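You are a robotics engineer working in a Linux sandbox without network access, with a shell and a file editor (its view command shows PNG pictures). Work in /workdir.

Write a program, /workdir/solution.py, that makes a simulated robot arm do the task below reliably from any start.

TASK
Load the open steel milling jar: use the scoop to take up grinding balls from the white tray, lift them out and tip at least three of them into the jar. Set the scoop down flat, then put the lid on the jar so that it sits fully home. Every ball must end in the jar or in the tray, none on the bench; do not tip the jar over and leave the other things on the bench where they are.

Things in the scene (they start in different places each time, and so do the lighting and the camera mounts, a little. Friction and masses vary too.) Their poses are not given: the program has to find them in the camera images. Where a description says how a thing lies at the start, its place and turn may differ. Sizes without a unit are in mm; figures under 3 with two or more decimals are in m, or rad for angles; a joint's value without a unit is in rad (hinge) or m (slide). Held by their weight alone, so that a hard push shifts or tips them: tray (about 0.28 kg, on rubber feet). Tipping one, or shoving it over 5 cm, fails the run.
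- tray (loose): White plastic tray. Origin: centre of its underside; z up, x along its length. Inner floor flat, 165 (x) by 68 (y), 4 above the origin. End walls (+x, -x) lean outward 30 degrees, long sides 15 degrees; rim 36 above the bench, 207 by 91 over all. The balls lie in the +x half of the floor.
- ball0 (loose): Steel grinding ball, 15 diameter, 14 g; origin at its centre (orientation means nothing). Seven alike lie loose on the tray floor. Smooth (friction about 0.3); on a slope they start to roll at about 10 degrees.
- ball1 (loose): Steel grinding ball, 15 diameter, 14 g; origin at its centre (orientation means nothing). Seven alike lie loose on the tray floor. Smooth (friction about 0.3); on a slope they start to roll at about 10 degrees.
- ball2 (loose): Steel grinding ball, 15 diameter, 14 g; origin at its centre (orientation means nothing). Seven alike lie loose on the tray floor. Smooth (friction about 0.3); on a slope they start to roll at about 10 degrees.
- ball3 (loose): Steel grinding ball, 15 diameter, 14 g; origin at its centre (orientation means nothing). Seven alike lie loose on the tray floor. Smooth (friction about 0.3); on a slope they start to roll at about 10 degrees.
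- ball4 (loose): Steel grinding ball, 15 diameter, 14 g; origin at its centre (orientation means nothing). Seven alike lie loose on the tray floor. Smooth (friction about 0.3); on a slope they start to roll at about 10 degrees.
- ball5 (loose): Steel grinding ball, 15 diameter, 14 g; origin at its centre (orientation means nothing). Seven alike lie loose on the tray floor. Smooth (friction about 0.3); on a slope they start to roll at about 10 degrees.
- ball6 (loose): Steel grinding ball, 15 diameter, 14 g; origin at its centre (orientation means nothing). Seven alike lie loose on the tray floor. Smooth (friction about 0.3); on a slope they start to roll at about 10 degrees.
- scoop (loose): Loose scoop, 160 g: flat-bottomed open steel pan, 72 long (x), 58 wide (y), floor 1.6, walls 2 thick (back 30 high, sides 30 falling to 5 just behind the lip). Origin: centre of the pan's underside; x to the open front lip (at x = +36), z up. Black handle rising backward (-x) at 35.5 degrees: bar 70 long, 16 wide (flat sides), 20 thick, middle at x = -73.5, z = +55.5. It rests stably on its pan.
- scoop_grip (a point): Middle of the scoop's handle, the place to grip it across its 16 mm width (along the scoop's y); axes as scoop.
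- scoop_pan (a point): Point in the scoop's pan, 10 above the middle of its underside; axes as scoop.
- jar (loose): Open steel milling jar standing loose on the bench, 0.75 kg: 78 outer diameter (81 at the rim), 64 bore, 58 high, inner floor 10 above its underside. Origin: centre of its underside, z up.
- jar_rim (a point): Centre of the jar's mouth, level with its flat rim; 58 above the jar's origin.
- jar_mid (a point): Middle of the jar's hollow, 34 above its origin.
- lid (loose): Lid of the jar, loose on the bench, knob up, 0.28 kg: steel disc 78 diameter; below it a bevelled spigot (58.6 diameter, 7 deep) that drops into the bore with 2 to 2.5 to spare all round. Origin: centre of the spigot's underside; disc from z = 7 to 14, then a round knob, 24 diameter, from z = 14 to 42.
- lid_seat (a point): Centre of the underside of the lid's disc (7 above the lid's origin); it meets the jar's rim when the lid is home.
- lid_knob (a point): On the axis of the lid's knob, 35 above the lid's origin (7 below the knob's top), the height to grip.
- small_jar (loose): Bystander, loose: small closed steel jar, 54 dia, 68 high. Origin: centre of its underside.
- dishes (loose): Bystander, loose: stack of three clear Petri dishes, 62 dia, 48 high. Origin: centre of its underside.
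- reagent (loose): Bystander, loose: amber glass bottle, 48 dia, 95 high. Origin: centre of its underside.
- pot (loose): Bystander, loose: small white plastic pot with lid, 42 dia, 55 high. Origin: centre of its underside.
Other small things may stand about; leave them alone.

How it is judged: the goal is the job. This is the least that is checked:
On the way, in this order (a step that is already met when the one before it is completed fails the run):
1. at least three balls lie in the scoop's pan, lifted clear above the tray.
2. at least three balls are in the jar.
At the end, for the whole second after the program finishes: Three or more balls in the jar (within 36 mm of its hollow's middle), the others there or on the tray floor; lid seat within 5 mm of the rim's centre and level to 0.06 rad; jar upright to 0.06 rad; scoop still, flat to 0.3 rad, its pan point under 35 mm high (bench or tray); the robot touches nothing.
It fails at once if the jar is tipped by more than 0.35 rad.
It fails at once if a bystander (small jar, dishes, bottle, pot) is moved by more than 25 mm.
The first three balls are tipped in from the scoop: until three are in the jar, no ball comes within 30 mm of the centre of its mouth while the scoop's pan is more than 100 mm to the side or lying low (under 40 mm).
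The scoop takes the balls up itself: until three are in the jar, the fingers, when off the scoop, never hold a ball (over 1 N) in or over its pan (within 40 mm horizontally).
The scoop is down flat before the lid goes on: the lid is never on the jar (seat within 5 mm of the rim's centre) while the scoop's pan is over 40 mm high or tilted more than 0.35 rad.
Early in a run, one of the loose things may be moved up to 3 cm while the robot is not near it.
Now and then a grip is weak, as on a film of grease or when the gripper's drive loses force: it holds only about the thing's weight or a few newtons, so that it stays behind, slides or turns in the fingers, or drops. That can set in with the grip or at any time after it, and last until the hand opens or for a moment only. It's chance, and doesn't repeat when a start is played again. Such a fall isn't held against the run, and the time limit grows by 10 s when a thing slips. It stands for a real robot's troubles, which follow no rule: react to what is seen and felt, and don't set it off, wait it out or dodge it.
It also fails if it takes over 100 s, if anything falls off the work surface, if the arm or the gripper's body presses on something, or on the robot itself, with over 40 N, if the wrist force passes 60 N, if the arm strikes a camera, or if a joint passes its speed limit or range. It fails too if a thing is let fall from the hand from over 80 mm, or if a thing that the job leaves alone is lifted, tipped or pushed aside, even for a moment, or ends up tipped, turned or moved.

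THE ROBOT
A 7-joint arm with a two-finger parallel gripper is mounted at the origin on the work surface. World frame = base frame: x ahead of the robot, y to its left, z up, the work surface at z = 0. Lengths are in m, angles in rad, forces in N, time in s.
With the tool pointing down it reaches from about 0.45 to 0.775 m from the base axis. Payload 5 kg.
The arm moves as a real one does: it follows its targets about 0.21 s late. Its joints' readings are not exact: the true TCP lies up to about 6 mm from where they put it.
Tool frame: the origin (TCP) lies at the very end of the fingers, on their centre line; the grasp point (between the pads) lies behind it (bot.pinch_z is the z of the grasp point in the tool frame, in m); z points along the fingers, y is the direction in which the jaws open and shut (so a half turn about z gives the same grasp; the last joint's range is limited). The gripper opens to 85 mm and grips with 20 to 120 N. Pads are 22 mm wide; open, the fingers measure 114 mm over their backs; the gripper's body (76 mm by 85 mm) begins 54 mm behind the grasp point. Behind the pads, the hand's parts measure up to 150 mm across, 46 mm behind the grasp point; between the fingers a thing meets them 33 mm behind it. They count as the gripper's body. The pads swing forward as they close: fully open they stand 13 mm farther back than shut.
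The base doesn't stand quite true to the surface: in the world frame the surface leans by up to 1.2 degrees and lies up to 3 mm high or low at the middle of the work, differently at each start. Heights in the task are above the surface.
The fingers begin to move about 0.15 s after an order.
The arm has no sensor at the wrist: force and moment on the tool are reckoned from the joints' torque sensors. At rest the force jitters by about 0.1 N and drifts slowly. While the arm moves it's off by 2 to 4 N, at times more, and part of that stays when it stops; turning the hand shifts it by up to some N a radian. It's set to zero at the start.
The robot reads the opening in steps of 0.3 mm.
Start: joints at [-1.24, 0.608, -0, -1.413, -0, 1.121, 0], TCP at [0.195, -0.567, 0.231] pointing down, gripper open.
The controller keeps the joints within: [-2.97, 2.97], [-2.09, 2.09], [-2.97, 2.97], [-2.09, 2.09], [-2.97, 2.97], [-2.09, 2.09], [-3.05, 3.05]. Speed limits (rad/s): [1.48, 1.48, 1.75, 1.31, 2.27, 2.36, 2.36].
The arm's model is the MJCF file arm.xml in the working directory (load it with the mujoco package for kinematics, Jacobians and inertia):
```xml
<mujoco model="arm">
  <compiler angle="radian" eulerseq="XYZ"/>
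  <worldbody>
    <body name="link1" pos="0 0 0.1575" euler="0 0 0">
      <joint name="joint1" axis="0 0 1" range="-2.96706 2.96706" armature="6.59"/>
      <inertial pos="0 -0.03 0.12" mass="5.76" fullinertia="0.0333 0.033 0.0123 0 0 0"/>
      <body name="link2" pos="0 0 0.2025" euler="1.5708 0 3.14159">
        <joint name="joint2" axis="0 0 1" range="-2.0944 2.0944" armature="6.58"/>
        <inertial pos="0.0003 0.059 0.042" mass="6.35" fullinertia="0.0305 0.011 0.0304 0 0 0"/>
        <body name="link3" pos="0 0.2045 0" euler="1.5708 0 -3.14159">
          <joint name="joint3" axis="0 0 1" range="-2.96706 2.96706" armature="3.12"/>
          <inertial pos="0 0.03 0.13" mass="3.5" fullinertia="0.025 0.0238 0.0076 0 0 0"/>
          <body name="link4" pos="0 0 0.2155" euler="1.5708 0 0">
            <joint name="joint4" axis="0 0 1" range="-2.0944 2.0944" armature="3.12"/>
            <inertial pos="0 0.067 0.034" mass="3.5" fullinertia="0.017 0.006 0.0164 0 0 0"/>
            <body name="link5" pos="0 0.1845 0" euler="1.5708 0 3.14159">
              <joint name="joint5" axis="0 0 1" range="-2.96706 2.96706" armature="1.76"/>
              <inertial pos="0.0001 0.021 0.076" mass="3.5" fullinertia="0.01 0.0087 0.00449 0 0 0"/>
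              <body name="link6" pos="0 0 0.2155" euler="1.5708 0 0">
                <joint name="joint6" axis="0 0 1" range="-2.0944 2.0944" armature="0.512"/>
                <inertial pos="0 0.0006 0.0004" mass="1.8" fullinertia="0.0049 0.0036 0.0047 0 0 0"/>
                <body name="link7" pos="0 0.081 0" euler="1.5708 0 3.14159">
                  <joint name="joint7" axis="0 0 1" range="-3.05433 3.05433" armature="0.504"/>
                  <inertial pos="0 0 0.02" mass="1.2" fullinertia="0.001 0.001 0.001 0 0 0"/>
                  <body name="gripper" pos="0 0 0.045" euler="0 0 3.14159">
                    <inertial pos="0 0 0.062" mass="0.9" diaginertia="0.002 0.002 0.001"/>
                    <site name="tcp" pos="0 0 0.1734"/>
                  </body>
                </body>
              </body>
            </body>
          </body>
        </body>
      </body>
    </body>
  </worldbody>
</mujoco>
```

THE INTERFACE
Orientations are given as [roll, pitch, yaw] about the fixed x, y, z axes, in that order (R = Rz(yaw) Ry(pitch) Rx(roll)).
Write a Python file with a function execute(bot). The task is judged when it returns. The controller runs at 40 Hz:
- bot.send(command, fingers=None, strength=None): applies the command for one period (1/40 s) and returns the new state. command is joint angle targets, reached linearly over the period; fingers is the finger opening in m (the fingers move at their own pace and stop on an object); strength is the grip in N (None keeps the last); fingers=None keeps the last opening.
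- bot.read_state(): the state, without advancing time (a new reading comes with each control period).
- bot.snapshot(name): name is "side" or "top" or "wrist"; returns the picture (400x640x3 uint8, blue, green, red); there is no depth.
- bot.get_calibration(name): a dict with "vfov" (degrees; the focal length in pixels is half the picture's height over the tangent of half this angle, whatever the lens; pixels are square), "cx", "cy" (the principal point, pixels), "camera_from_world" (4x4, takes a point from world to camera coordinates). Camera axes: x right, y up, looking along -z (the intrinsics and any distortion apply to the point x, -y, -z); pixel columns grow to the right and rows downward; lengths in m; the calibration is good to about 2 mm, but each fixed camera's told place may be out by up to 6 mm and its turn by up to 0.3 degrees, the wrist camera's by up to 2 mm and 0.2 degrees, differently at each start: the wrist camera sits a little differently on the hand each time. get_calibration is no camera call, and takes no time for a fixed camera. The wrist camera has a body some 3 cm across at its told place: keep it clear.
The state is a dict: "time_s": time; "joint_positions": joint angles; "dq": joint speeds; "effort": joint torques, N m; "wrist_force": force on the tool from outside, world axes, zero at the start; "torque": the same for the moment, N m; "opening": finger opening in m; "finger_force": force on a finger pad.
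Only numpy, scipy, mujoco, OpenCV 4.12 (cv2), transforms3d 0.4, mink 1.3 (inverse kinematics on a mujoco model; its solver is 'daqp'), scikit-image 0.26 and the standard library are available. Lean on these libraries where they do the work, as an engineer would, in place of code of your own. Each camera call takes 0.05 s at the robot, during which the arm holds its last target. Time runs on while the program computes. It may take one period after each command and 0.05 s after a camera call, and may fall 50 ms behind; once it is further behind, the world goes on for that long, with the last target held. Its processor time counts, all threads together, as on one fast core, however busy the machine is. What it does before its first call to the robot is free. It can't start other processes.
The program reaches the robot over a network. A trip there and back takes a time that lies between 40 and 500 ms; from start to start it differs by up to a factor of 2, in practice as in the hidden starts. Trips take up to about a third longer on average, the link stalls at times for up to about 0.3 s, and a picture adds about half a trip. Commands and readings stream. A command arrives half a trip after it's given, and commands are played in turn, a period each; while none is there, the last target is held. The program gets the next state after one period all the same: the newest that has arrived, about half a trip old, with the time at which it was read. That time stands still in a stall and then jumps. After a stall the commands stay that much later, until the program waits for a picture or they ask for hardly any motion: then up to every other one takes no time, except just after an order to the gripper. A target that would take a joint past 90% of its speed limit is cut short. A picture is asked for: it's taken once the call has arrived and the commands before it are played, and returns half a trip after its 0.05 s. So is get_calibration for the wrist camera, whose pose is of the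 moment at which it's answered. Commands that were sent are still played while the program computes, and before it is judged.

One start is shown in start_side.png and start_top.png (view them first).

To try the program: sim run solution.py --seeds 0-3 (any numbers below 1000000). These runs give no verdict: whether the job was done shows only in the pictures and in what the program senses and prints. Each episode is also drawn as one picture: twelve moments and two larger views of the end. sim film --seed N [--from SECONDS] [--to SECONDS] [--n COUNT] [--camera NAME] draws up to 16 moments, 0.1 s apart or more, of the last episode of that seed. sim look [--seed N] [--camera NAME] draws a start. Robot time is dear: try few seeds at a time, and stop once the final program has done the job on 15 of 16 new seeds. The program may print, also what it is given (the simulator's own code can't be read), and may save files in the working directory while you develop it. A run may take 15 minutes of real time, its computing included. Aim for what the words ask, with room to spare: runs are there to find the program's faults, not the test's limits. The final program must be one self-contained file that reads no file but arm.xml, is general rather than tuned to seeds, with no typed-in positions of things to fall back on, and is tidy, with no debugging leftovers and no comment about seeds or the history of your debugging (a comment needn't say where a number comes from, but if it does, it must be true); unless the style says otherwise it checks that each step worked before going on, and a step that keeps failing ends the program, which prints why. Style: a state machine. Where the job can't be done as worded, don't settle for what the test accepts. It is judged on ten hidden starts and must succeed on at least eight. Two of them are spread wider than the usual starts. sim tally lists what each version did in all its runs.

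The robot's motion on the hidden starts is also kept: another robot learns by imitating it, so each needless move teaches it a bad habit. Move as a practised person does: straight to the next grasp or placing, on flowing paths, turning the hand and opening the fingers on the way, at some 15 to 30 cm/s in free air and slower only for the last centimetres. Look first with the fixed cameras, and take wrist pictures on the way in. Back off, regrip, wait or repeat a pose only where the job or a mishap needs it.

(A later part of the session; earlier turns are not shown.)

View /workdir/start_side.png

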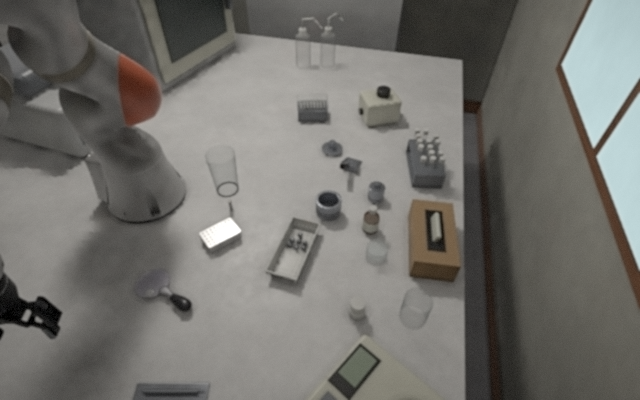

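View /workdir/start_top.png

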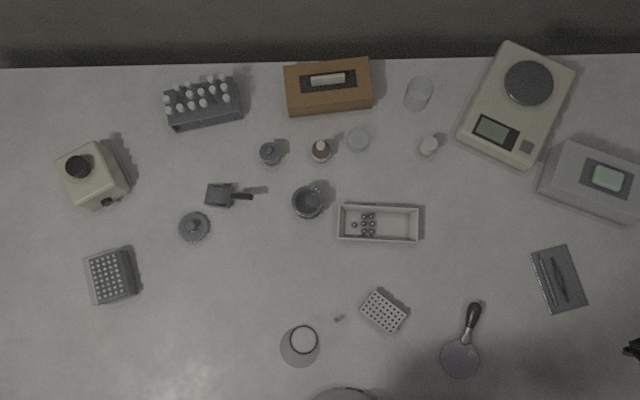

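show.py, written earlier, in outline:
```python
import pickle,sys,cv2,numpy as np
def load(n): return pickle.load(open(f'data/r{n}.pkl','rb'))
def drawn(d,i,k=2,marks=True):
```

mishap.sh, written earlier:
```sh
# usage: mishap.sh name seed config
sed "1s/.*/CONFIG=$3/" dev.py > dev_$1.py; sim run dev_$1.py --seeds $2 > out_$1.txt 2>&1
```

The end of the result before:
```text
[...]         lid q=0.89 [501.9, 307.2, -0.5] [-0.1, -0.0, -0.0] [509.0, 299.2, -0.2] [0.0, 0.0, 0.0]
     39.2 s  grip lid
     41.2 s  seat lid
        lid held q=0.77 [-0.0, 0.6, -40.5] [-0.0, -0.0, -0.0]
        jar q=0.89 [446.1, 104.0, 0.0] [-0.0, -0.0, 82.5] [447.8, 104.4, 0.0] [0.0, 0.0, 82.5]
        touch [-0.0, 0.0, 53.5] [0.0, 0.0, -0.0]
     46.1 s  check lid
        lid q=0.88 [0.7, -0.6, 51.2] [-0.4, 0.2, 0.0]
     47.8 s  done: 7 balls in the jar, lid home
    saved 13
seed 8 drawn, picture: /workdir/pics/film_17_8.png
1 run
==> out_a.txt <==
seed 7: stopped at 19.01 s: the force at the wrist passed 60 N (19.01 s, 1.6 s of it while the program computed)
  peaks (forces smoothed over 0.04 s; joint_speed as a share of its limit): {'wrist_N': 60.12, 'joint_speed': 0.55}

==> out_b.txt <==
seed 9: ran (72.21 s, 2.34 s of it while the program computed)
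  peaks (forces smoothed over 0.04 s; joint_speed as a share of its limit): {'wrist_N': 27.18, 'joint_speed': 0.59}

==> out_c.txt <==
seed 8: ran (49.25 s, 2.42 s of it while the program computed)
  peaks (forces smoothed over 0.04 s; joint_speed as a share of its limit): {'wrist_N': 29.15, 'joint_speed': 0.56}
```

```bash
cd /workdir; sim film --seed 7 --from 14 --to 19 --n 16 --camera wrist; python - <<'E'
from show import *
d=load(12)
print([(i,p[0],p[2]['time_s']) for i,p in enumerate(d['pics'])])
ims=[d['pics'][i][1].copy() for i in range(6,15)]
cv2.imwrite('m.png',cv2.convertScaleAbs(sheet(ims,3),alpha=1.3))
E
```

View /workdir/pics/part_5_7.png

View /workdir/m.png

```text
picture: /workdir/pics/part_5_7.png
[(0, 'top', 0.3167), (1, 'wrist', 5.2917), (2, 'top', 7.0167), (3, 'wrist', 11.1333), (4, 'wrist', 16.8333), (5, 'wrist', 18.4083), (6, 'wrist', 19.8083), (7, 'wrist', 22.075), (8, 'top', 24.9583), (9, 'wrist', 27.175), (10, 'wrist', 34.9833), (11, 'wrist', 36.2), (12, 'wrist', 37.575), (13, 'wrist', 38.7667), (14, 'wrist', 41.8083), (15, 'wrist', 43.775), (16, 'wrist', 50.975), (17, 'wrist', 53.5417), (18, 'wrist', 56.925), (19, 'top', 60.2167), (20, 'wrist', 62.4167), (21, 'wrist', 66.8167), (22, 'wrist', 70.7083)]
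```

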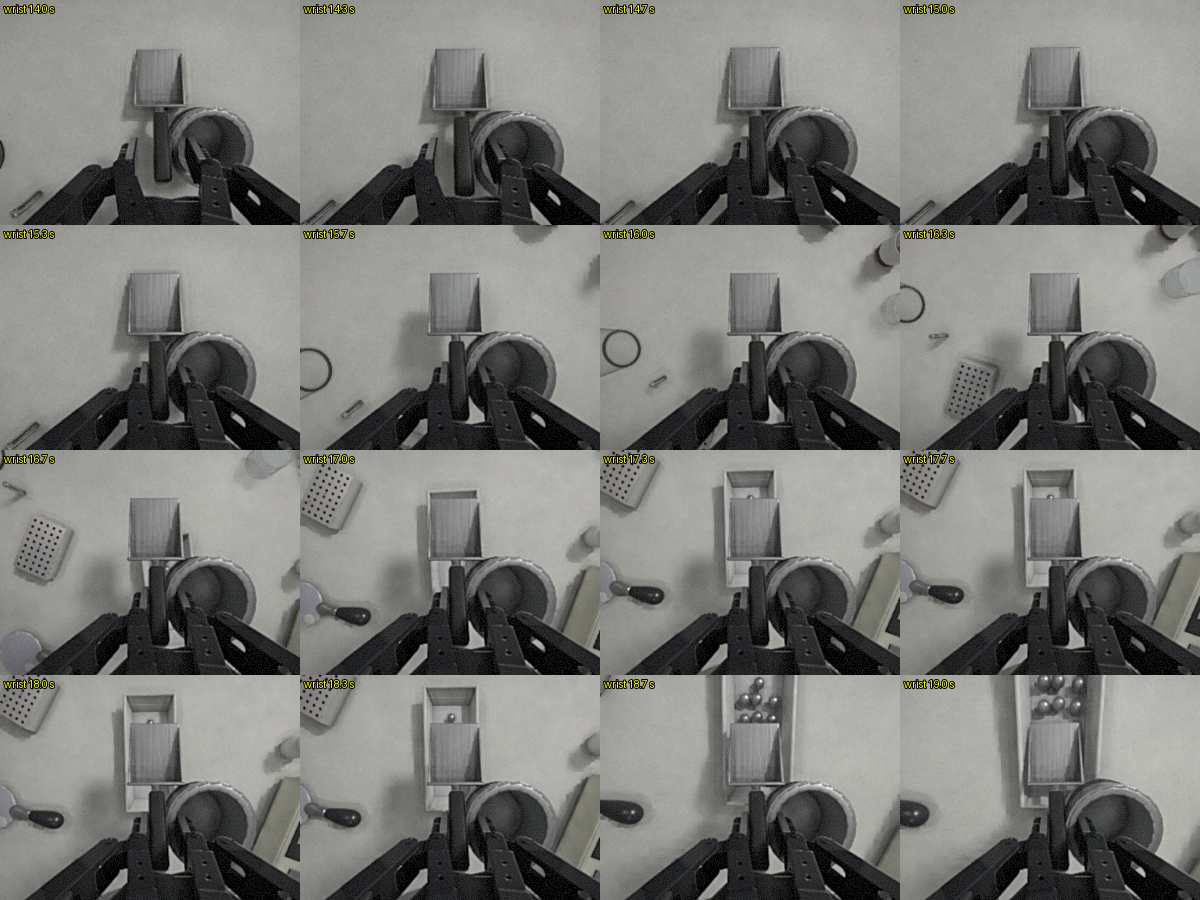

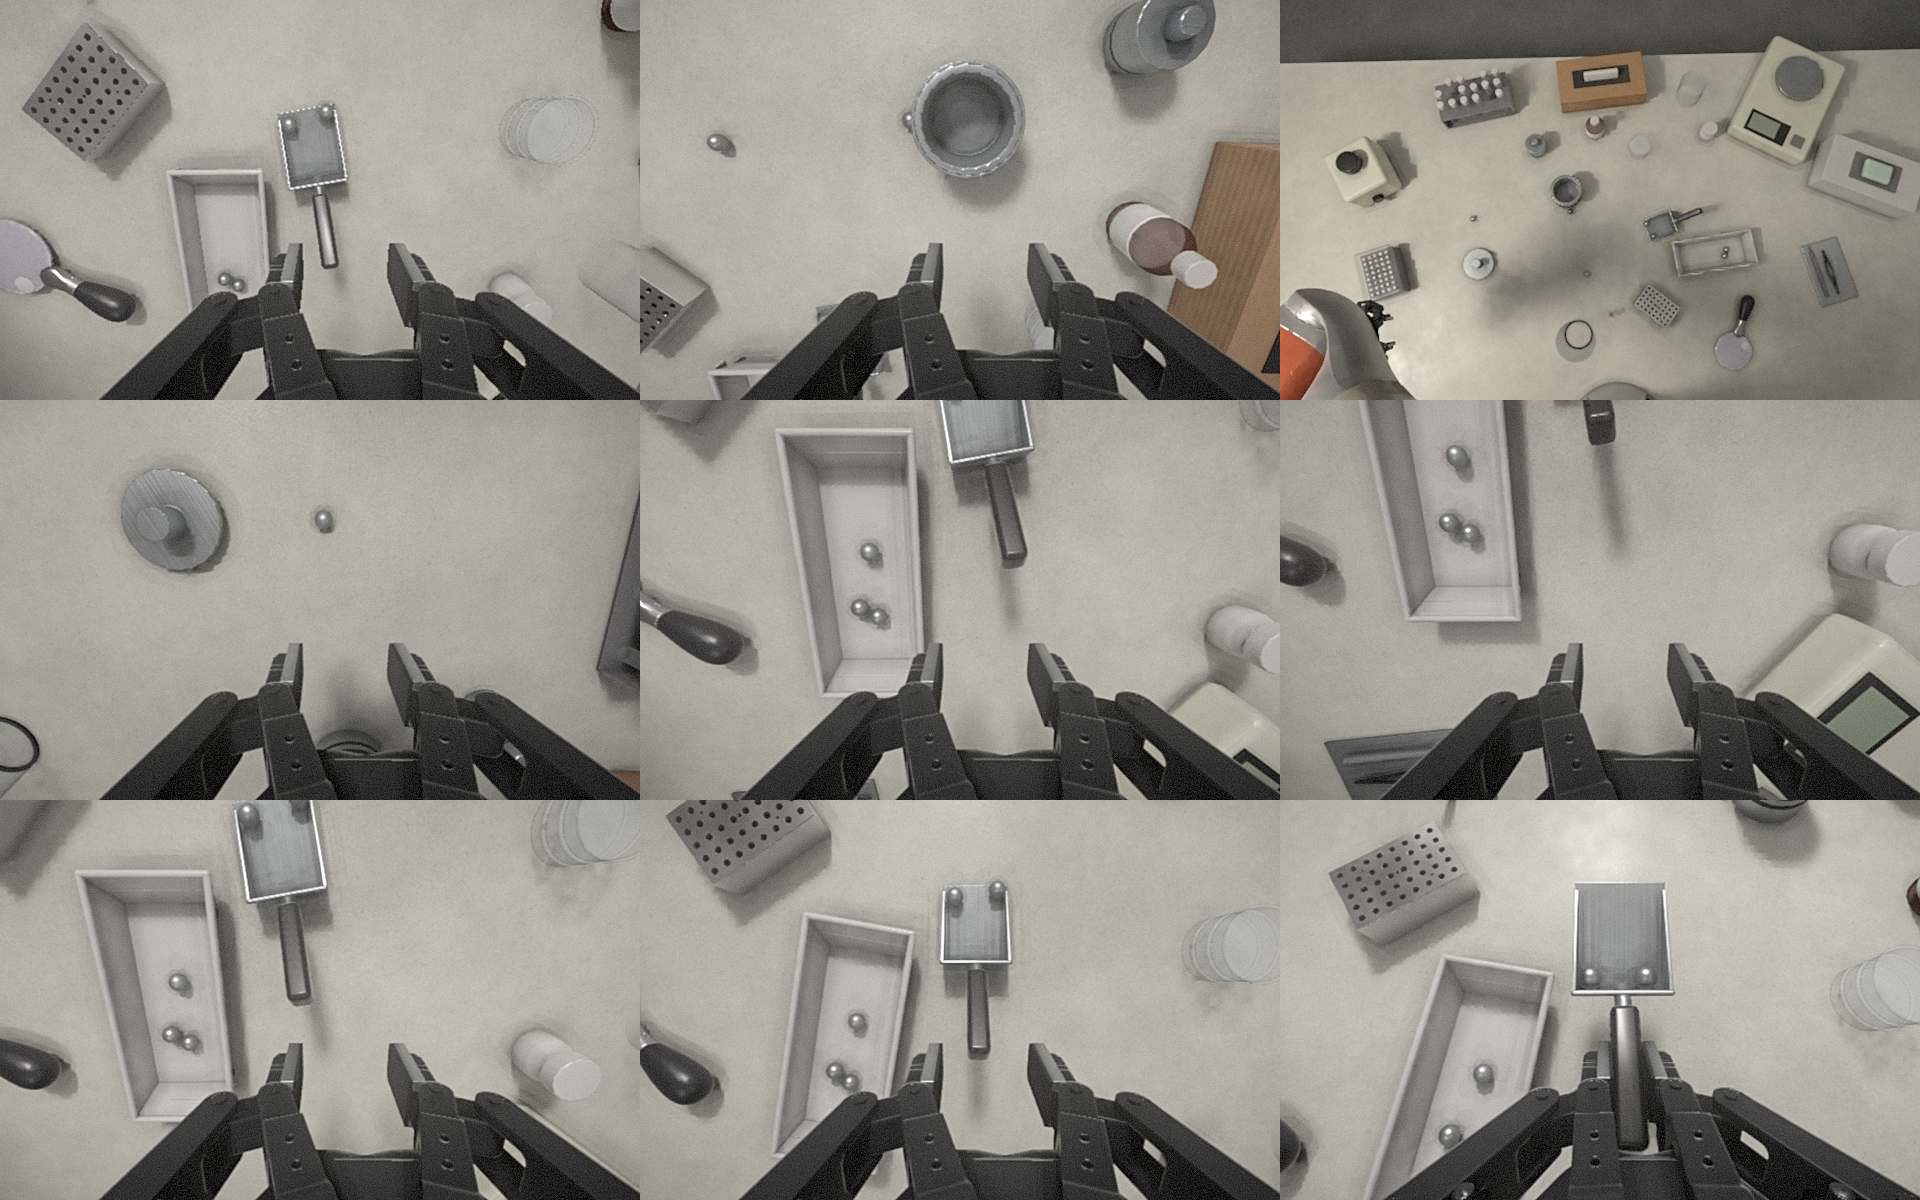

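```bash
cd /workdir; cat > g5.py <<'E'
from show import *
d=load(12);c=d['cal']['top'][0]
A,A2,B=(View(d['pics'][i][1],c) for i in(0,2,8))
def sp(v):
    t=v.tone
    hi=cv2.morphologyEx(t,cv2.MORPH_TOPHAT,cv2.getStructuringElement(cv2.MORPH_ELLIPSE,(5,5)))
    return hi
def dark(v):
    t=cv2.morphologyEx(v.tone,cv2.MORPH_OPEN,np.ones((3,3)))
    return cv2.morphologyEx(t,cv2.MORPH_BLACKHAT,cv2.getStructuringElement(cv2.MORPH_ELLIPSE,(11,11)))
ang=np.arange(12)*np.pi/6;spk=np.c_[np.cos(ang),np.sin(ang)]
def ringy(v):
    P=np.stack(np.meshgrid(np.arange(640),np.arange(400)),-1).reshape(400,640,1,2)
    f=lambda r:np.stack([v.sample(v.tone,P[:,:,0]+r*s) for s in spk],-1)
    rim=f(2.3);out=f(5.5)
    return np.sort(out-rim,-1)[...,:9].mean(-1), cv2.dilate(v.tone,np.ones((3,3)))-rim.mean(-1)
a,b=ringy(B);f=lambda x,k:cv2.resize(cv2.cvtColor(np.clip(x*k*255,0,255).astype('u1'),8)[120:340,170:500],None,fx=2.8,fy=2.8,interpolation=0)
cv2.imwrite('m.png',sheet([cv2.resize(cv2.convertScaleAbs(B.image[120:340,170:500],alpha=1.5),None,fx=2.8,fy=2.8,interpolation=2),f(B.speckle(),8),f(a,4),f(np.minimum(a,b),4)],2))
for x,y in((193,218),(291,209),(307,273),(445,250)):
    s=np.s_[y-3:y+4,x-3:x+4];print(B.speckle()[s].max(),A.speckle()[s].max(),a[s].max(),np.minimum(a,b)[s].max(),np.minimum(*ringy(A))[s].max())
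E
python g5.py
```

View /workdir/m.png

```text
0.23509896 0.004146706 0.3225886 0.3225886 0.005233553
0.24999104 0.16518643 0.29962808 0.25758937 0.08065764
0.10185054 0.0071426556 0.15644625 0.15644625 0.0057667624
0.26389593 0.019582238 0.26766813 0.26766813 0.0019963053
```

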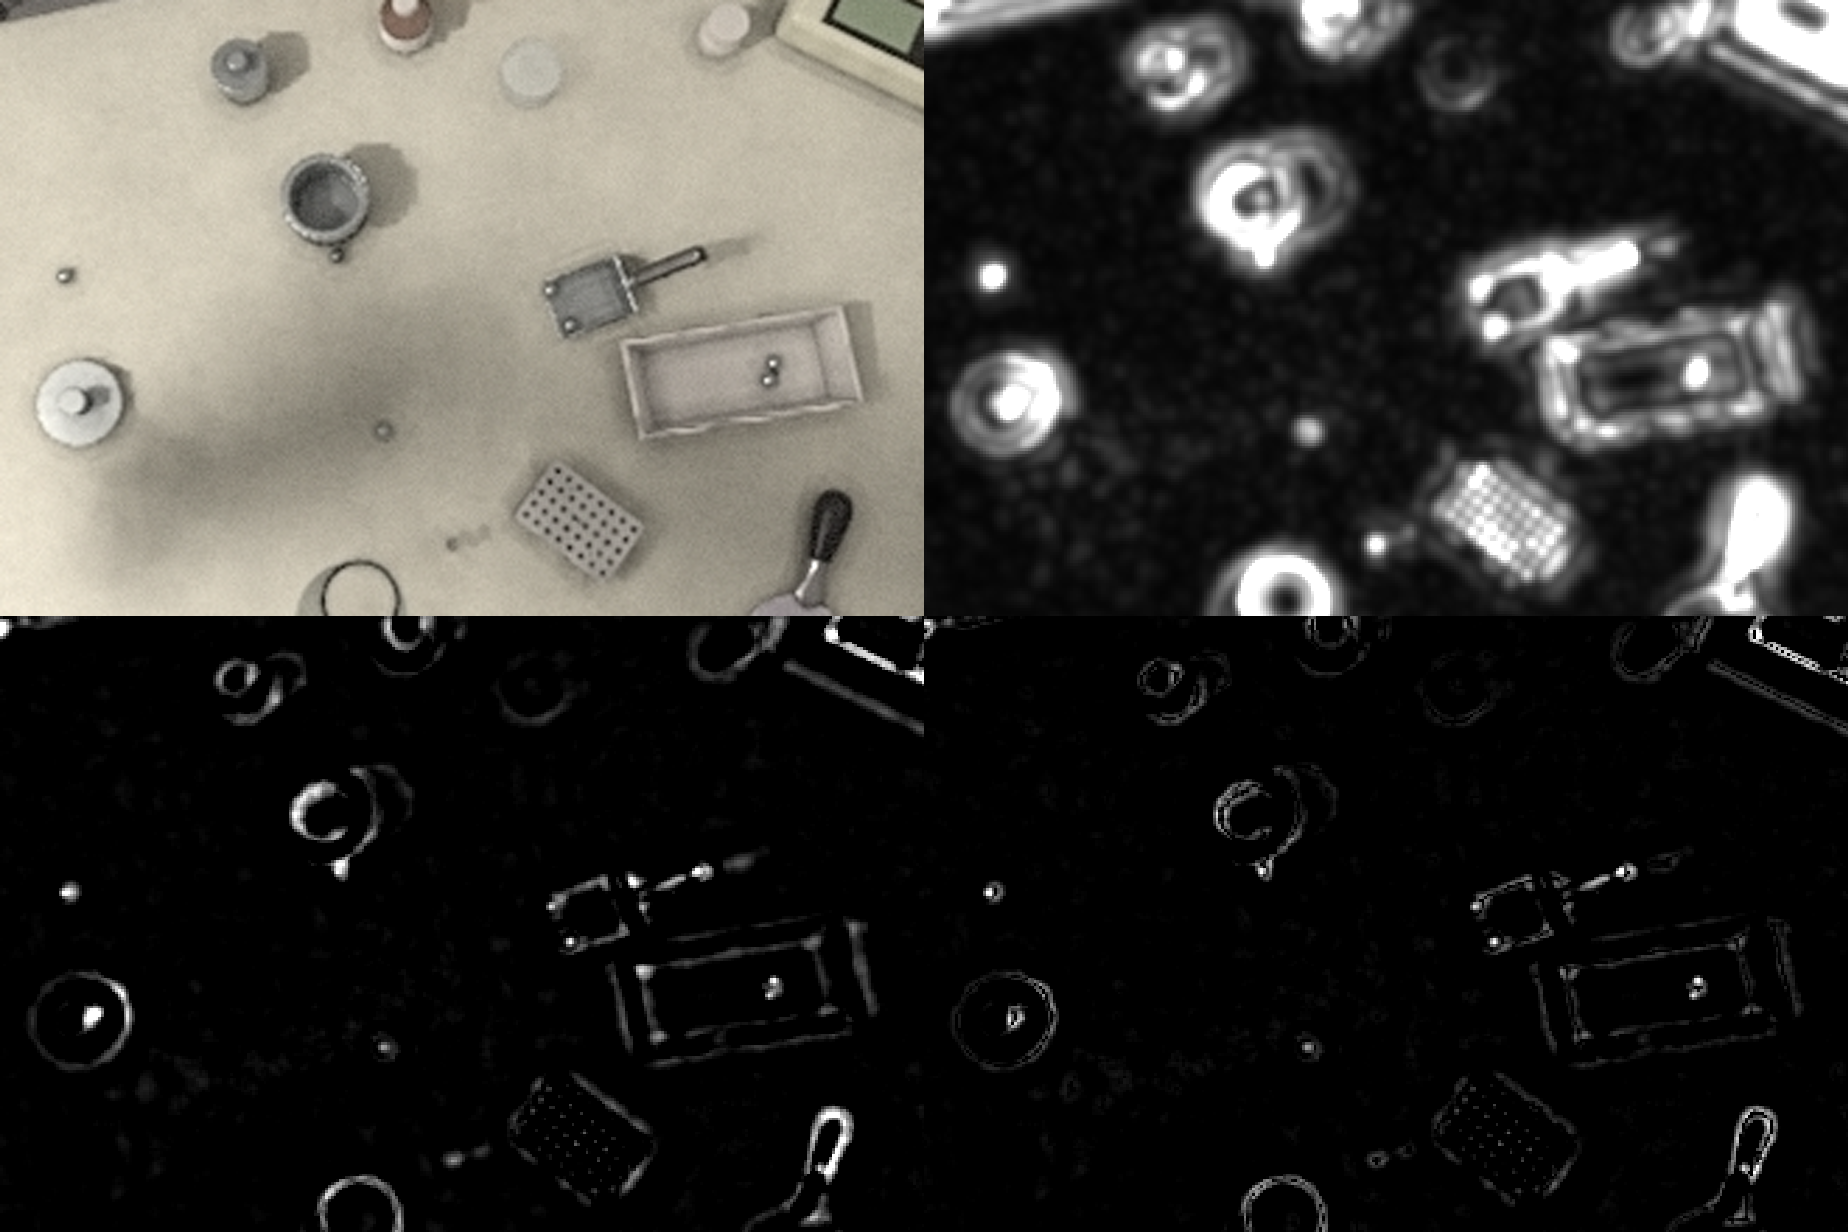

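```bash
cd /workdir && wc -l vis.py arm.py job.py && cat vis.py
```

```bash
cd /workdir && cat arm.py
```

```bash
cd /workdir && sed -n 1,420p job.py
```

```bash
cd /workdir && sed -n 421,900p job.py; cat g5.py; cat mishap.sh; cat dev.py
```

```text
  397 vis.py
  174 arm.py
  675 job.py
 1246 total
"""Load a milling jar with grinding balls from a tray, using a scoop, and put its lid on."""
from collections import Counter
from copy import deepcopy
from dataclasses import dataclass
from functools import cached_property

import cv2
import mink
import mujoco
import numpy as np
from scipy import ndimage, signal
from scipy.optimize import least_squares
from scipy.spatial import cKDTree
from scipy.spatial.transform import Rotation

cv2.setNumThreads(1)

MM = 1e-3
DEG = np.pi / 180
UP = np.array([0.0, 0.0, 1.0])


# ---------------------------------------------------------------- poses

def pose(position=(0, 0, 0), yaw=0.0, pitch=0.0, roll=0.0):
    """A 4x4 pose. Positive pitch dips the x axis."""
    T = np.eye(4)
    T[:3, :3] = Rotation.from_euler("xyz", [roll, pitch, yaw]).as_matrix()
    T[:3, 3] = position
    return T


def inv(T):
    return np.linalg.inv(T)


def apply(T, points):
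    return np.asarray(points) @ T[:3, :3].T + T[:3, 3]


def heading(T):
    return np.arctan2(T[1, 0], T[0, 0])


def wrap(angle):
    return (angle + np.pi) % (2 * np.pi) - np.pi


def raised(T, height):
    return pose(height * UP) @ T


def upright(T, yaw=None):
    return pose(T[:3, 3], heading(T) if yaw is None else yaw)


def at(origin, x, z, pitch=0, y=0):
    """A pose in a thing's frame, in mm and degrees."""
    return origin @ pose(np.array([x, y, z]) * MM, pitch=pitch * DEG)


def tilt_of(T):
    return np.arccos(np.clip(T[2, 2], -1, 1))


def pitch_of(T):
    return np.arctan2(-T[2, 0], T[2, 2])


def apart(A, B):
    return np.linalg.norm(A[:2, 3] - B[:2, 3])


def shifted_poses(T, shifts):
    poses = np.tile(T, (len(shifts), 1, 1))
    poses[:, :3, 3] += shifts
    return poses


def spread(across, height, tilt, yaw):
    """How far a pose may be out in x, y, z, roll, pitch and yaw."""
    return np.array([across, across, height, tilt, tilt, yaw])


# ---------------------------------------------------------------- outlines of the things
# An outline is an array with one row per edge sample: point, tangent, shade. Seen from above,
# the left of the tangent is the lighter side (shade +1), the darker (-1) or either (0).

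def line(a, b, shade=0, spacing=7.0):
    a, b = np.array(a, float), np.array(b, float)
    length = np.linalg.norm(b - a)
    n = max(2, round(length / spacing))
    points = a + np.outer((np.arange(n) + 0.5) / n, b - a)
    return np.c_[points * MM, np.tile((b - a) / length, (n, 1)), np.full(n, shade)]


def ring(radius, z, shade=0, n=40):
    angle = np.arange(n) * 2 * np.pi / n
    c, s = np.cos(angle), np.sin(angle)
    return np.c_[radius * MM * c, radius * MM * s, np.full(n, z * MM), -s, c, np.zeros(n), np.full(n, shade)]


def rectangle(length, width, z, shade=0):
    corners = [(x * length / 2, y * width / 2, z) for x, y in ((1, -1), (1, 1), (-1, 1), (-1, -1))]
    return np.vstack([line(corners[i - 1], corners[i], shade, 10 if i % 2 == 0 else 6) for i in range(4)])


BALL_RADIUS = 7.5 * MM
FAR = 0.6    # from farther than this, thin rims blur into one edge
HANDLE_SLOPE = 35.5 * DEG
SCOOP_GRIP = np.array([-73.5, 0, 55.5]) * MM


def on_handle(along, y, above):
    c, s = np.cos(HANDLE_SLOPE), np.sin(HANDLE_SLOPE)
    return SCOOP_GRIP / MM + (-c * along + s * above, y, s * along + c * above)


def handle_end(eye, along):
    """Where the line of sight grazes one of the handle's rounded ends."""
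    end = np.sign(along)
    sight = on_handle(along, 0, 0) - eye * (1, 0, 1) / MM
    outward = end * np.array([sight[2], 0, -sight[0]]) / np.linalg.norm(sight)
    corner = max((on_handle(along - 3 * end, 0, above) for above in (-7, 7)), key=lambda p: p @ outward)
    point, half_width = corner + 3 * outward, np.array([0, 5 * end, 0])
    return line(point + half_width, point - half_width, -1, 1.2)


def scoop_outline(eye):
    """The handle's outline is its lower edge on a side that faces the eye, else its upper edge."""
    left, right = (-7 if side * eye[1] > 8 * MM else 7 for side in (1, -1))
    edges = [line((36, -27, 1), (36, 27, 1), 0, 3.5),
             line(on_handle(-30, 7.4, left), on_handle(30, 7.4, left), -1, 5),
             line(on_handle(30, -7.4, right), on_handle(-30, -7.4, right), -1, 5)]
    if eye[2] > FAR:
        walls = [(28, 29, 6), (-36, 29, 30), (-36, -29, 30), (28, -29, 6)]
        return np.vstack(edges + [line(a, b) for a, b in zip(walls, walls[1:])])
    for half_width, back, shade in ((29.1, -36.1, 1), (26.9, -33.9, -1)):
        edges += [line((26, half_width, 7), (-32, half_width, 29), shade),
                  line((back, 25, 30), (back, -25, 30), shade),
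                  line((-32, -half_width, 29), (26, -half_width, 7), shade)]
    return np.vstack(edges + [handle_end(eye, -33), handle_end(eye, 35)])


def tray_outline(eye):
    if eye[2] > FAR:
        return np.vstack([rectangle(208, 92, 36), rectangle(197, 81, 36, -1), rectangle(165, 68, 4)])
    return np.vstack([rectangle(207, 91, 36), rectangle(198.4, 82.4, 36, -1), rectangle(165, 68, 4)])


def jar_outline(eye):
    return np.vstack([ring(32.3, 58, -1, 60), ring(40.5, 56, n=30)])


def facing(circle, eye):
    """Which samples of a ring lie on the side of its cylinder that the eye can see."""
    return np.sum((eye[:2] - circle[:, :2]) * circle[:, :2], axis=1) > 0


def lid_outline(eye):
    """Where the disc's side shows, the outline is its lower edge."""
    disc, underside, knob_foot = ring(38.8, 13.5, n=48), ring(38.8, 7.5, n=48), ring(12, 14, n=20)
    disc[facing(disc, eye)] = underside[facing(disc, eye)]
    return np.vstack([disc, ring(11.7, 42, n=24), knob_foot[facing(knob_foot, eye)]])


@dataclass
class Shape:
    """How a thing looks: its outline, and points that are off the bench's colour, on it, or black."""
    outline: callable
    coloured: np.ndarray = ()
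    bare: np.ndarray = ()
    black: np.ndarray = ()
    chamfer: float = 0.0    # how far the light can move its outline in or out


SCOOP = Shape(scoop_outline, rectangle(56, 42, 10)[::2], rectangle(90, 76, 10)[::3],
              line(on_handle(-30, 0, 10), on_handle(30, 0, 10)))
TRAY = Shape(tray_outline)
JAR = Shape(jar_outline, ring(33, 58, n=16), ring(52, 40, n=16), ring(22, 58, n=8), chamfer=0.3 * MM)
LID = Shape(lid_outline, ring(33, 14, n=16), ring(48, 14, n=16), chamfer=0.6 * MM)


# ---------------------------------------------------------------- pictures

def focal_length(calibration):
    return 200 / np.tan(calibration["vfov"] * DEG / 2)


class View:
    """One picture and the camera that took it."""

    def __init__(self, image, calibration, camera_from_world=None):
        self.image = image
        self.from_world = calibration["camera_from_world"] if camera_from_world is None else camera_from_world
        self.eye = inv(self.from_world)[:3, 3]
        self.focal = focal_length(calibration)
        self.centre = np.array([calibration["cx"], calibration["cy"]])
        log = np.log(image.astype(np.float32) + 12)
        mixed = cv2.transform(log, np.array([[1 / 3, 1 / 3, 1 / 3], [1, -0.5, -0.5], [0, 0.87, -0.87]]))
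        self.tone = cv2.GaussianBlur(mixed[..., 0], (0, 0), 0.6)
        self.chroma = cv2.GaussianBlur(mixed[..., 1:], (0, 0), 1.2)
        self.mixed = mixed
        self.clear = np.zeros(image.shape[:2], np.uint8)
        self.clear[2:-2, 2:-2] = 1

    @cached_property
    def contrast(self):
        """How far each pixel is off the colour of the bench around it, and how black (both 0 to 1)."""
        size = self.tone.shape[::-1]
        cell = max(8, 20 * MM * self.focal / self.eye[2])
        small = cv2.resize(self.mixed, None, fx=1 / cell, fy=1 / cell, interpolation=cv2.INTER_AREA)
        bench = cv2.resize(ndimage.median_filter(small, (13, 13, 1)), size)
        tint = cv2.magnitude(self.chroma[..., 0] - bench[..., 1], self.chroma[..., 1] - bench[..., 2])
        return np.clip((tint - 0.008) / 0.015, 0, 1), np.clip(bench[..., 0] - self.tone, 0, 1)

    def project(self, points):
        p = apply(self.from_world, points)
        return self.centre + self.focal * p[..., :2] * (1, -1) / np.maximum(-p[..., 2:], 1e-3)

    def hide(self, points, margin=3):
        """Ignore the part of the picture that the hull of these points covers."""
        hull = cv2.convexHull(np.round(self.project(points)).astype(np.int32))
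        cv2.fillConvexPoly(self.clear, hull, 0)
        cv2.polylines(self.clear, [hull], True, 0, 2 * margin)

    @staticmethod
    def sample(layer, pixels, border=cv2.BORDER_REPLICATE):
        pixels = pixels.astype(np.float32)
        flat = pixels.reshape(len(pixels), -1, 2)
        return cv2.remap(layer, flat, None, cv2.INTER_LINEAR, borderMode=border).reshape(pixels.shape[:-1] + layer.shape[2:])

    def search(self, shape, centre, reach, yaws, step, attitude=np.eye(4)):
        """Score a thing, lying in a given attitude, over a grid of places and turns about a centre.

        Returns the grid of places, and for each the best score (0 to 1) and its yaw."""
        edges = shape.outline(apply(inv(attitude), self.eye * UP))
        edges = np.c_[apply(attitude, edges[:, :3]), edges[:, 3:6] @ attitude[:3, :3].T, edges[:, 6]]
        pad = int((np.hypot(edges[:, 0], edges[:, 1]).max() + 15 * MM) / step) + 2
        nx, ny = (int(r / step) for r in reach)
        grid = np.stack(np.meshgrid(np.arange(-nx - pad, nx + pad + 1), np.arange(-ny - pad, ny + pad + 1),
                                    [0], indexing="ij"), -1)[:, :, 0] * step + centre
        level_step = 10 * MM
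        levels = np.round(edges[:, 2] / level_step).astype(int)
        slopes, responses = {}, {}
        for level in set(levels):
            pixels = self.project(grid + edges[levels == level, 2].mean() * UP)
            tone = self.sample(self.tone, pixels)
            gx, gy = (cv2.Sobel(tone, -1, *order, scale=0.25) for order in ((0, 1), (1, 0)))
            gain = self.sample(self.clear, pixels, cv2.BORDER_CONSTANT) / np.sqrt(gx * gx + gy * gy + 0.08 ** 2)
            slopes[level] = gx * gain, gy * gain

        def response(level, sector, signed):
            if (level, sector, signed) not in responses:
                gx, gy = slopes[level]
                c, s = np.float32(np.cos(sector * np.pi / 12)), np.float32(np.sin(sector * np.pi / 12))
                across, along = gy * c - gx * s, gx * c + gy * s
                responses[level, sector, signed] = (across if signed else np.abs(across)) - 0.7 * np.abs(along)
            return responses[level, sector, signed]

        tint, black = self.contrast
        patches = []
        for points, layer, weight in ((shape.coloured, tint, 0.4), (shape.bare, tint, -0.3), (shape.black, black, 0.4)):
            if len(points):
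                points = apply(attitude, points[:, :3])
                pixels = self.project(grid + points[:, 2].mean() * UP)
                seen = self.sample(self.clear, pixels, cv2.BORDER_CONSTANT)
                patches.append((points, self.sample(layer, pixels) * seen * np.float32(weight / len(points))))

        def shifted(layer, cell):
            return layer[cell[0]:cell[0] + 2 * nx + 1, cell[1]:cell[1] + 2 * ny + 1]

        def cells(points, yaw):
            return np.round(apply(pose(yaw=yaw), points[:, :3])[:, :2] / step).astype(int) + pad

        scores = np.zeros((len(yaws), 2 * nx + 1, 2 * ny + 1), np.float32)
        for score, yaw in zip(scores, yaws):
            direction = np.arctan2(edges[:, 4], edges[:, 3]) + yaw + np.pi * (edges[:, 6] < 0)
            sectors = np.round(direction * 12 / np.pi).astype(int)
            for cell, level, sector, signed in zip(cells(edges, yaw), levels, sectors, edges[:, 6] != 0):
                score += shifted(response(level, sector % (24 if signed else 12), signed), cell)
            score /= len(edges)
            for points, layer in patches:
                for cell in cells(points, yaw):
                    score += shifted(layer, cell)
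        return grid[pad:-pad, pad:-pad], scores.max(0), np.asarray(yaws)[scores.argmax(0)]

    def best_of(self, shape, poses, costs=0):
        """Of several nearby poses, the one whose outline lies best on the picture's edges."""
        edges = shape.outline(apply(inv(poses[0]), self.eye))
        points = np.einsum("nij,mj->nmi", poses[:, :3, :3], edges[:, :3], optimize=True) + poses[:, None, :3, 3]
        tangents = np.einsum("nij,mj->nmi", poses[:, :3, :3], edges[:, 3:6], optimize=True)
        pixels = self.project(points)
        along = self.project(points + MM * tangents) - pixels
        left = along[..., ::-1] * (1, -1) / np.linalg.norm(along, axis=2, keepdims=True)
        rise = self.sample(self.tone, pixels + 1.2 * left) - self.sample(self.tone, pixels - 1.2 * left)
        strength = np.where(edges[:, 6] == 0, np.abs(rise), np.maximum(rise * edges[:, 6], 0))
        seen = self.sample(self.clear, pixels, cv2.BORDER_CONSTANT)
        return poses[np.argmax(np.where(seen, strength / (strength + 0.15), 0.3).mean(axis=1) - costs)]

    def locate(self, shape, guess, reach, turn=0.0, height=6 * MM, tilt=0.3 * DEG):
        """Find a thing within reach and turn of a guess, whose height and tilt may be out by about
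        as much as given. Returns its pose and the fit's quality."""
        attitude = inv(upright(guess)) @ guess
        yaws = heading(guess) + np.arange(-turn, turn + 1e-6, max(2 * DEG, turn / 36))
        places, scores, turns = self.search(shape, guess[:3, 3], (reach, reach), yaws, max(1.5 * MM, reach / 50), attitude)
        best = np.unravel_index(scores.argmax(), scores.shape)
        found = pose(places[best], turns[best]) @ attitude
        sight = (self.eye - places[best]) / (self.eye - places[best])[2]
        depths = range(-12, 13, 3) if height > 3 * MM else [0]
        shifts = [depth * sight + (x, y, 0) for depth in depths for x in range(-3, 4) for y in range(-2, 3)]
        found = self.best_of(shape, shifted_poses(found, np.array(shifts) * MM))
        return self.fit(shape, found, spread(4 * MM, height, tilt, 3 * DEG), (4, 3, 2))

    def fit(self, shape, start, sigma, reaches=(5, 3, 2)):
        """Refine a pose on the picture's edges. sigma: how far each of x, y, z, roll, pitch, yaw
        may be out. Returns the pose and the share of the unhidden outline that lies on an edge."""
        edges = shape.outline(apply(inv(start), self.eye))
        swell = shape.chamfer * self.focal / np.linalg.norm(self.eye - start[:3, 3])
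        x = np.zeros(7)

        def moved(x):
            return start @ pose(x[:3] * sigma[:3], *(x[3:6] * sigma[3:])[::-1])

        for reach in reaches:
            T = moved(x)
            pixels = self.project(apply(T, edges[:, :3]))
            seen = self.sample(self.clear, pixels, cv2.BORDER_CONSTANT) > 0
            if seen.sum() < 10:
                return start, 0.0
            points, shade, pixels = edges[seen, :3], edges[seen, 6:], pixels[seen]
            along = self.project(apply(T, points + MM * edges[seen, 3:6])) - pixels
            along /= np.linalg.norm(along, axis=1, keepdims=True)
            left = np.c_[along[:, 1], -along[:, 0]]
            offsets = np.arange(-reach - 0.75, reach + 0.8, 0.25)
            patch = (pixels[:, None, None] + offsets[:, None, None] * left[:, None, None]
                     + np.arange(-2, 3)[:, None] * along[:, None, None])
            tone, chroma = (self.sample(layer, patch).mean(axis=2) for layer in (self.tone, self.chroma))
            rise, offsets = tone[:, 6:] - tone[:, :-6], offsets[3:-3]
            tint = np.linalg.norm(chroma[:, 6:] - chroma[:, :-6], axis=2)
            strength = np.where(shade == 0, np.hypot(rise, 4 * tint), np.maximum(rise * shade, 0))
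            peaks = strength * (strength == ndimage.maximum_filter1d(strength, 3, axis=1))
            peaks[:, [0, -1]] = 0
            best = (np.sqrt(peaks) * np.exp(-0.5 * (offsets / reach) ** 2)).argmax(axis=1)
            peak = peaks[np.arange(len(best)), best]
            weight = peak / (peak + 0.04)
            targets = pixels + offsets[best, None] * left

            def misses(x):
                return ((self.project(apply(moved(x), points)) - targets) * left).sum(axis=1) + x[6] * swell

            for _ in range(2):
                robust = weight / np.sqrt(1 + (misses(x) / (0.25 * reach)) ** 2)
                x = least_squares(lambda x: np.r_[misses(x) * robust, x], x, method="lm", max_nfev=2).x
        return moved(x), np.sum((np.abs(misses(x)) < 1) & (peak > 0.025)) / max(len(peak), 0.3 * len(edges))

    def balls(self, region, least=0.5):
        """Pixels of the balls whose centres lie in the hull of a region's points."""
        radius = self.focal * BALL_RADIUS / -apply(self.from_world, region.mean(axis=0))[2]
        hull = cv2.convexHull(np.round(self.project(region)).astype(np.int32))
        inside = cv2.fillConvexPoly(np.zeros_like(self.clear), hull, 1) & self.clear
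        rows, columns = np.nonzero(inside)
        if not len(rows):
            return []
        centres = np.c_[columns, rows]
        angle = np.arange(16) * np.pi / 8
        spokes = np.c_[np.cos(angle), np.sin(angle)]
        smooth = cv2.GaussianBlur(self.tone, (0, 0), radius / 10)
        core, flank, rim = (self.sample(smooth, centres[:, None] + share * radius * spokes) for share in (0.25, 0.55, 0.9))
        # A ball is a dome of light that darkens toward its edge on all sides.
        fall = np.tanh((flank - rim) / 0.15) + np.tanh((core.mean(axis=1, keepdims=True) - rim) / 0.3)
        score = np.sort(fall, axis=1)[:, :10].mean(axis=1) / 2
        found = []
        while score.max() > least:
            best = centres[score.argmax()]
            found.append(best)
            score[np.linalg.norm(centres - best, axis=1) < 1.6 * radius] = 0
        return found

    def on_plane(self, pixels, z):
        """Where the lines of sight through pixels meet a level plane."""
        xy = (np.asarray(pixels) - self.centre) / self.focal * (1, -1)
        rays = np.concatenate([xy, -np.ones_like(xy[..., :1])], axis=-1) @ self.from_world[:3, :3]
        return self.eye + rays * (z - self.eye[2]) / rays[..., 2:]

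    def speckle(self):
        """Local contrast at the scale of a ball seen from a fixed camera; nil where the view is hidden."""
        fine = cv2.GaussianBlur(self.tone, (0, 0), 0.7) - cv2.medianBlur(self.tone, 5)
        coarse = cv2.GaussianBlur(self.tone, (0, 0), 1.2) - cv2.GaussianBlur(self.tone, (0, 0), 4)
        return np.sqrt(cv2.GaussianBlur(fine ** 2 + coarse ** 2, (0, 0), 1.5)) * self.clear

    def new_spots(self, earlier):
        """Pixels of small marks that lie where earlier pictures from this camera show bare bench."""
        now, then = self.speckle(), np.max([view.speckle() for view in earlier], axis=0)
        marked = (now > 0.06) & (now > 2.5 * then)
        _, _, stats, centres = cv2.connectedComponentsWithStats(marked.astype(np.uint8))
        return centres[1:][(stats[1:, cv2.CC_STAT_AREA] >= 15) & (stats[1:, cv2.CC_STAT_AREA] < 600)]
```

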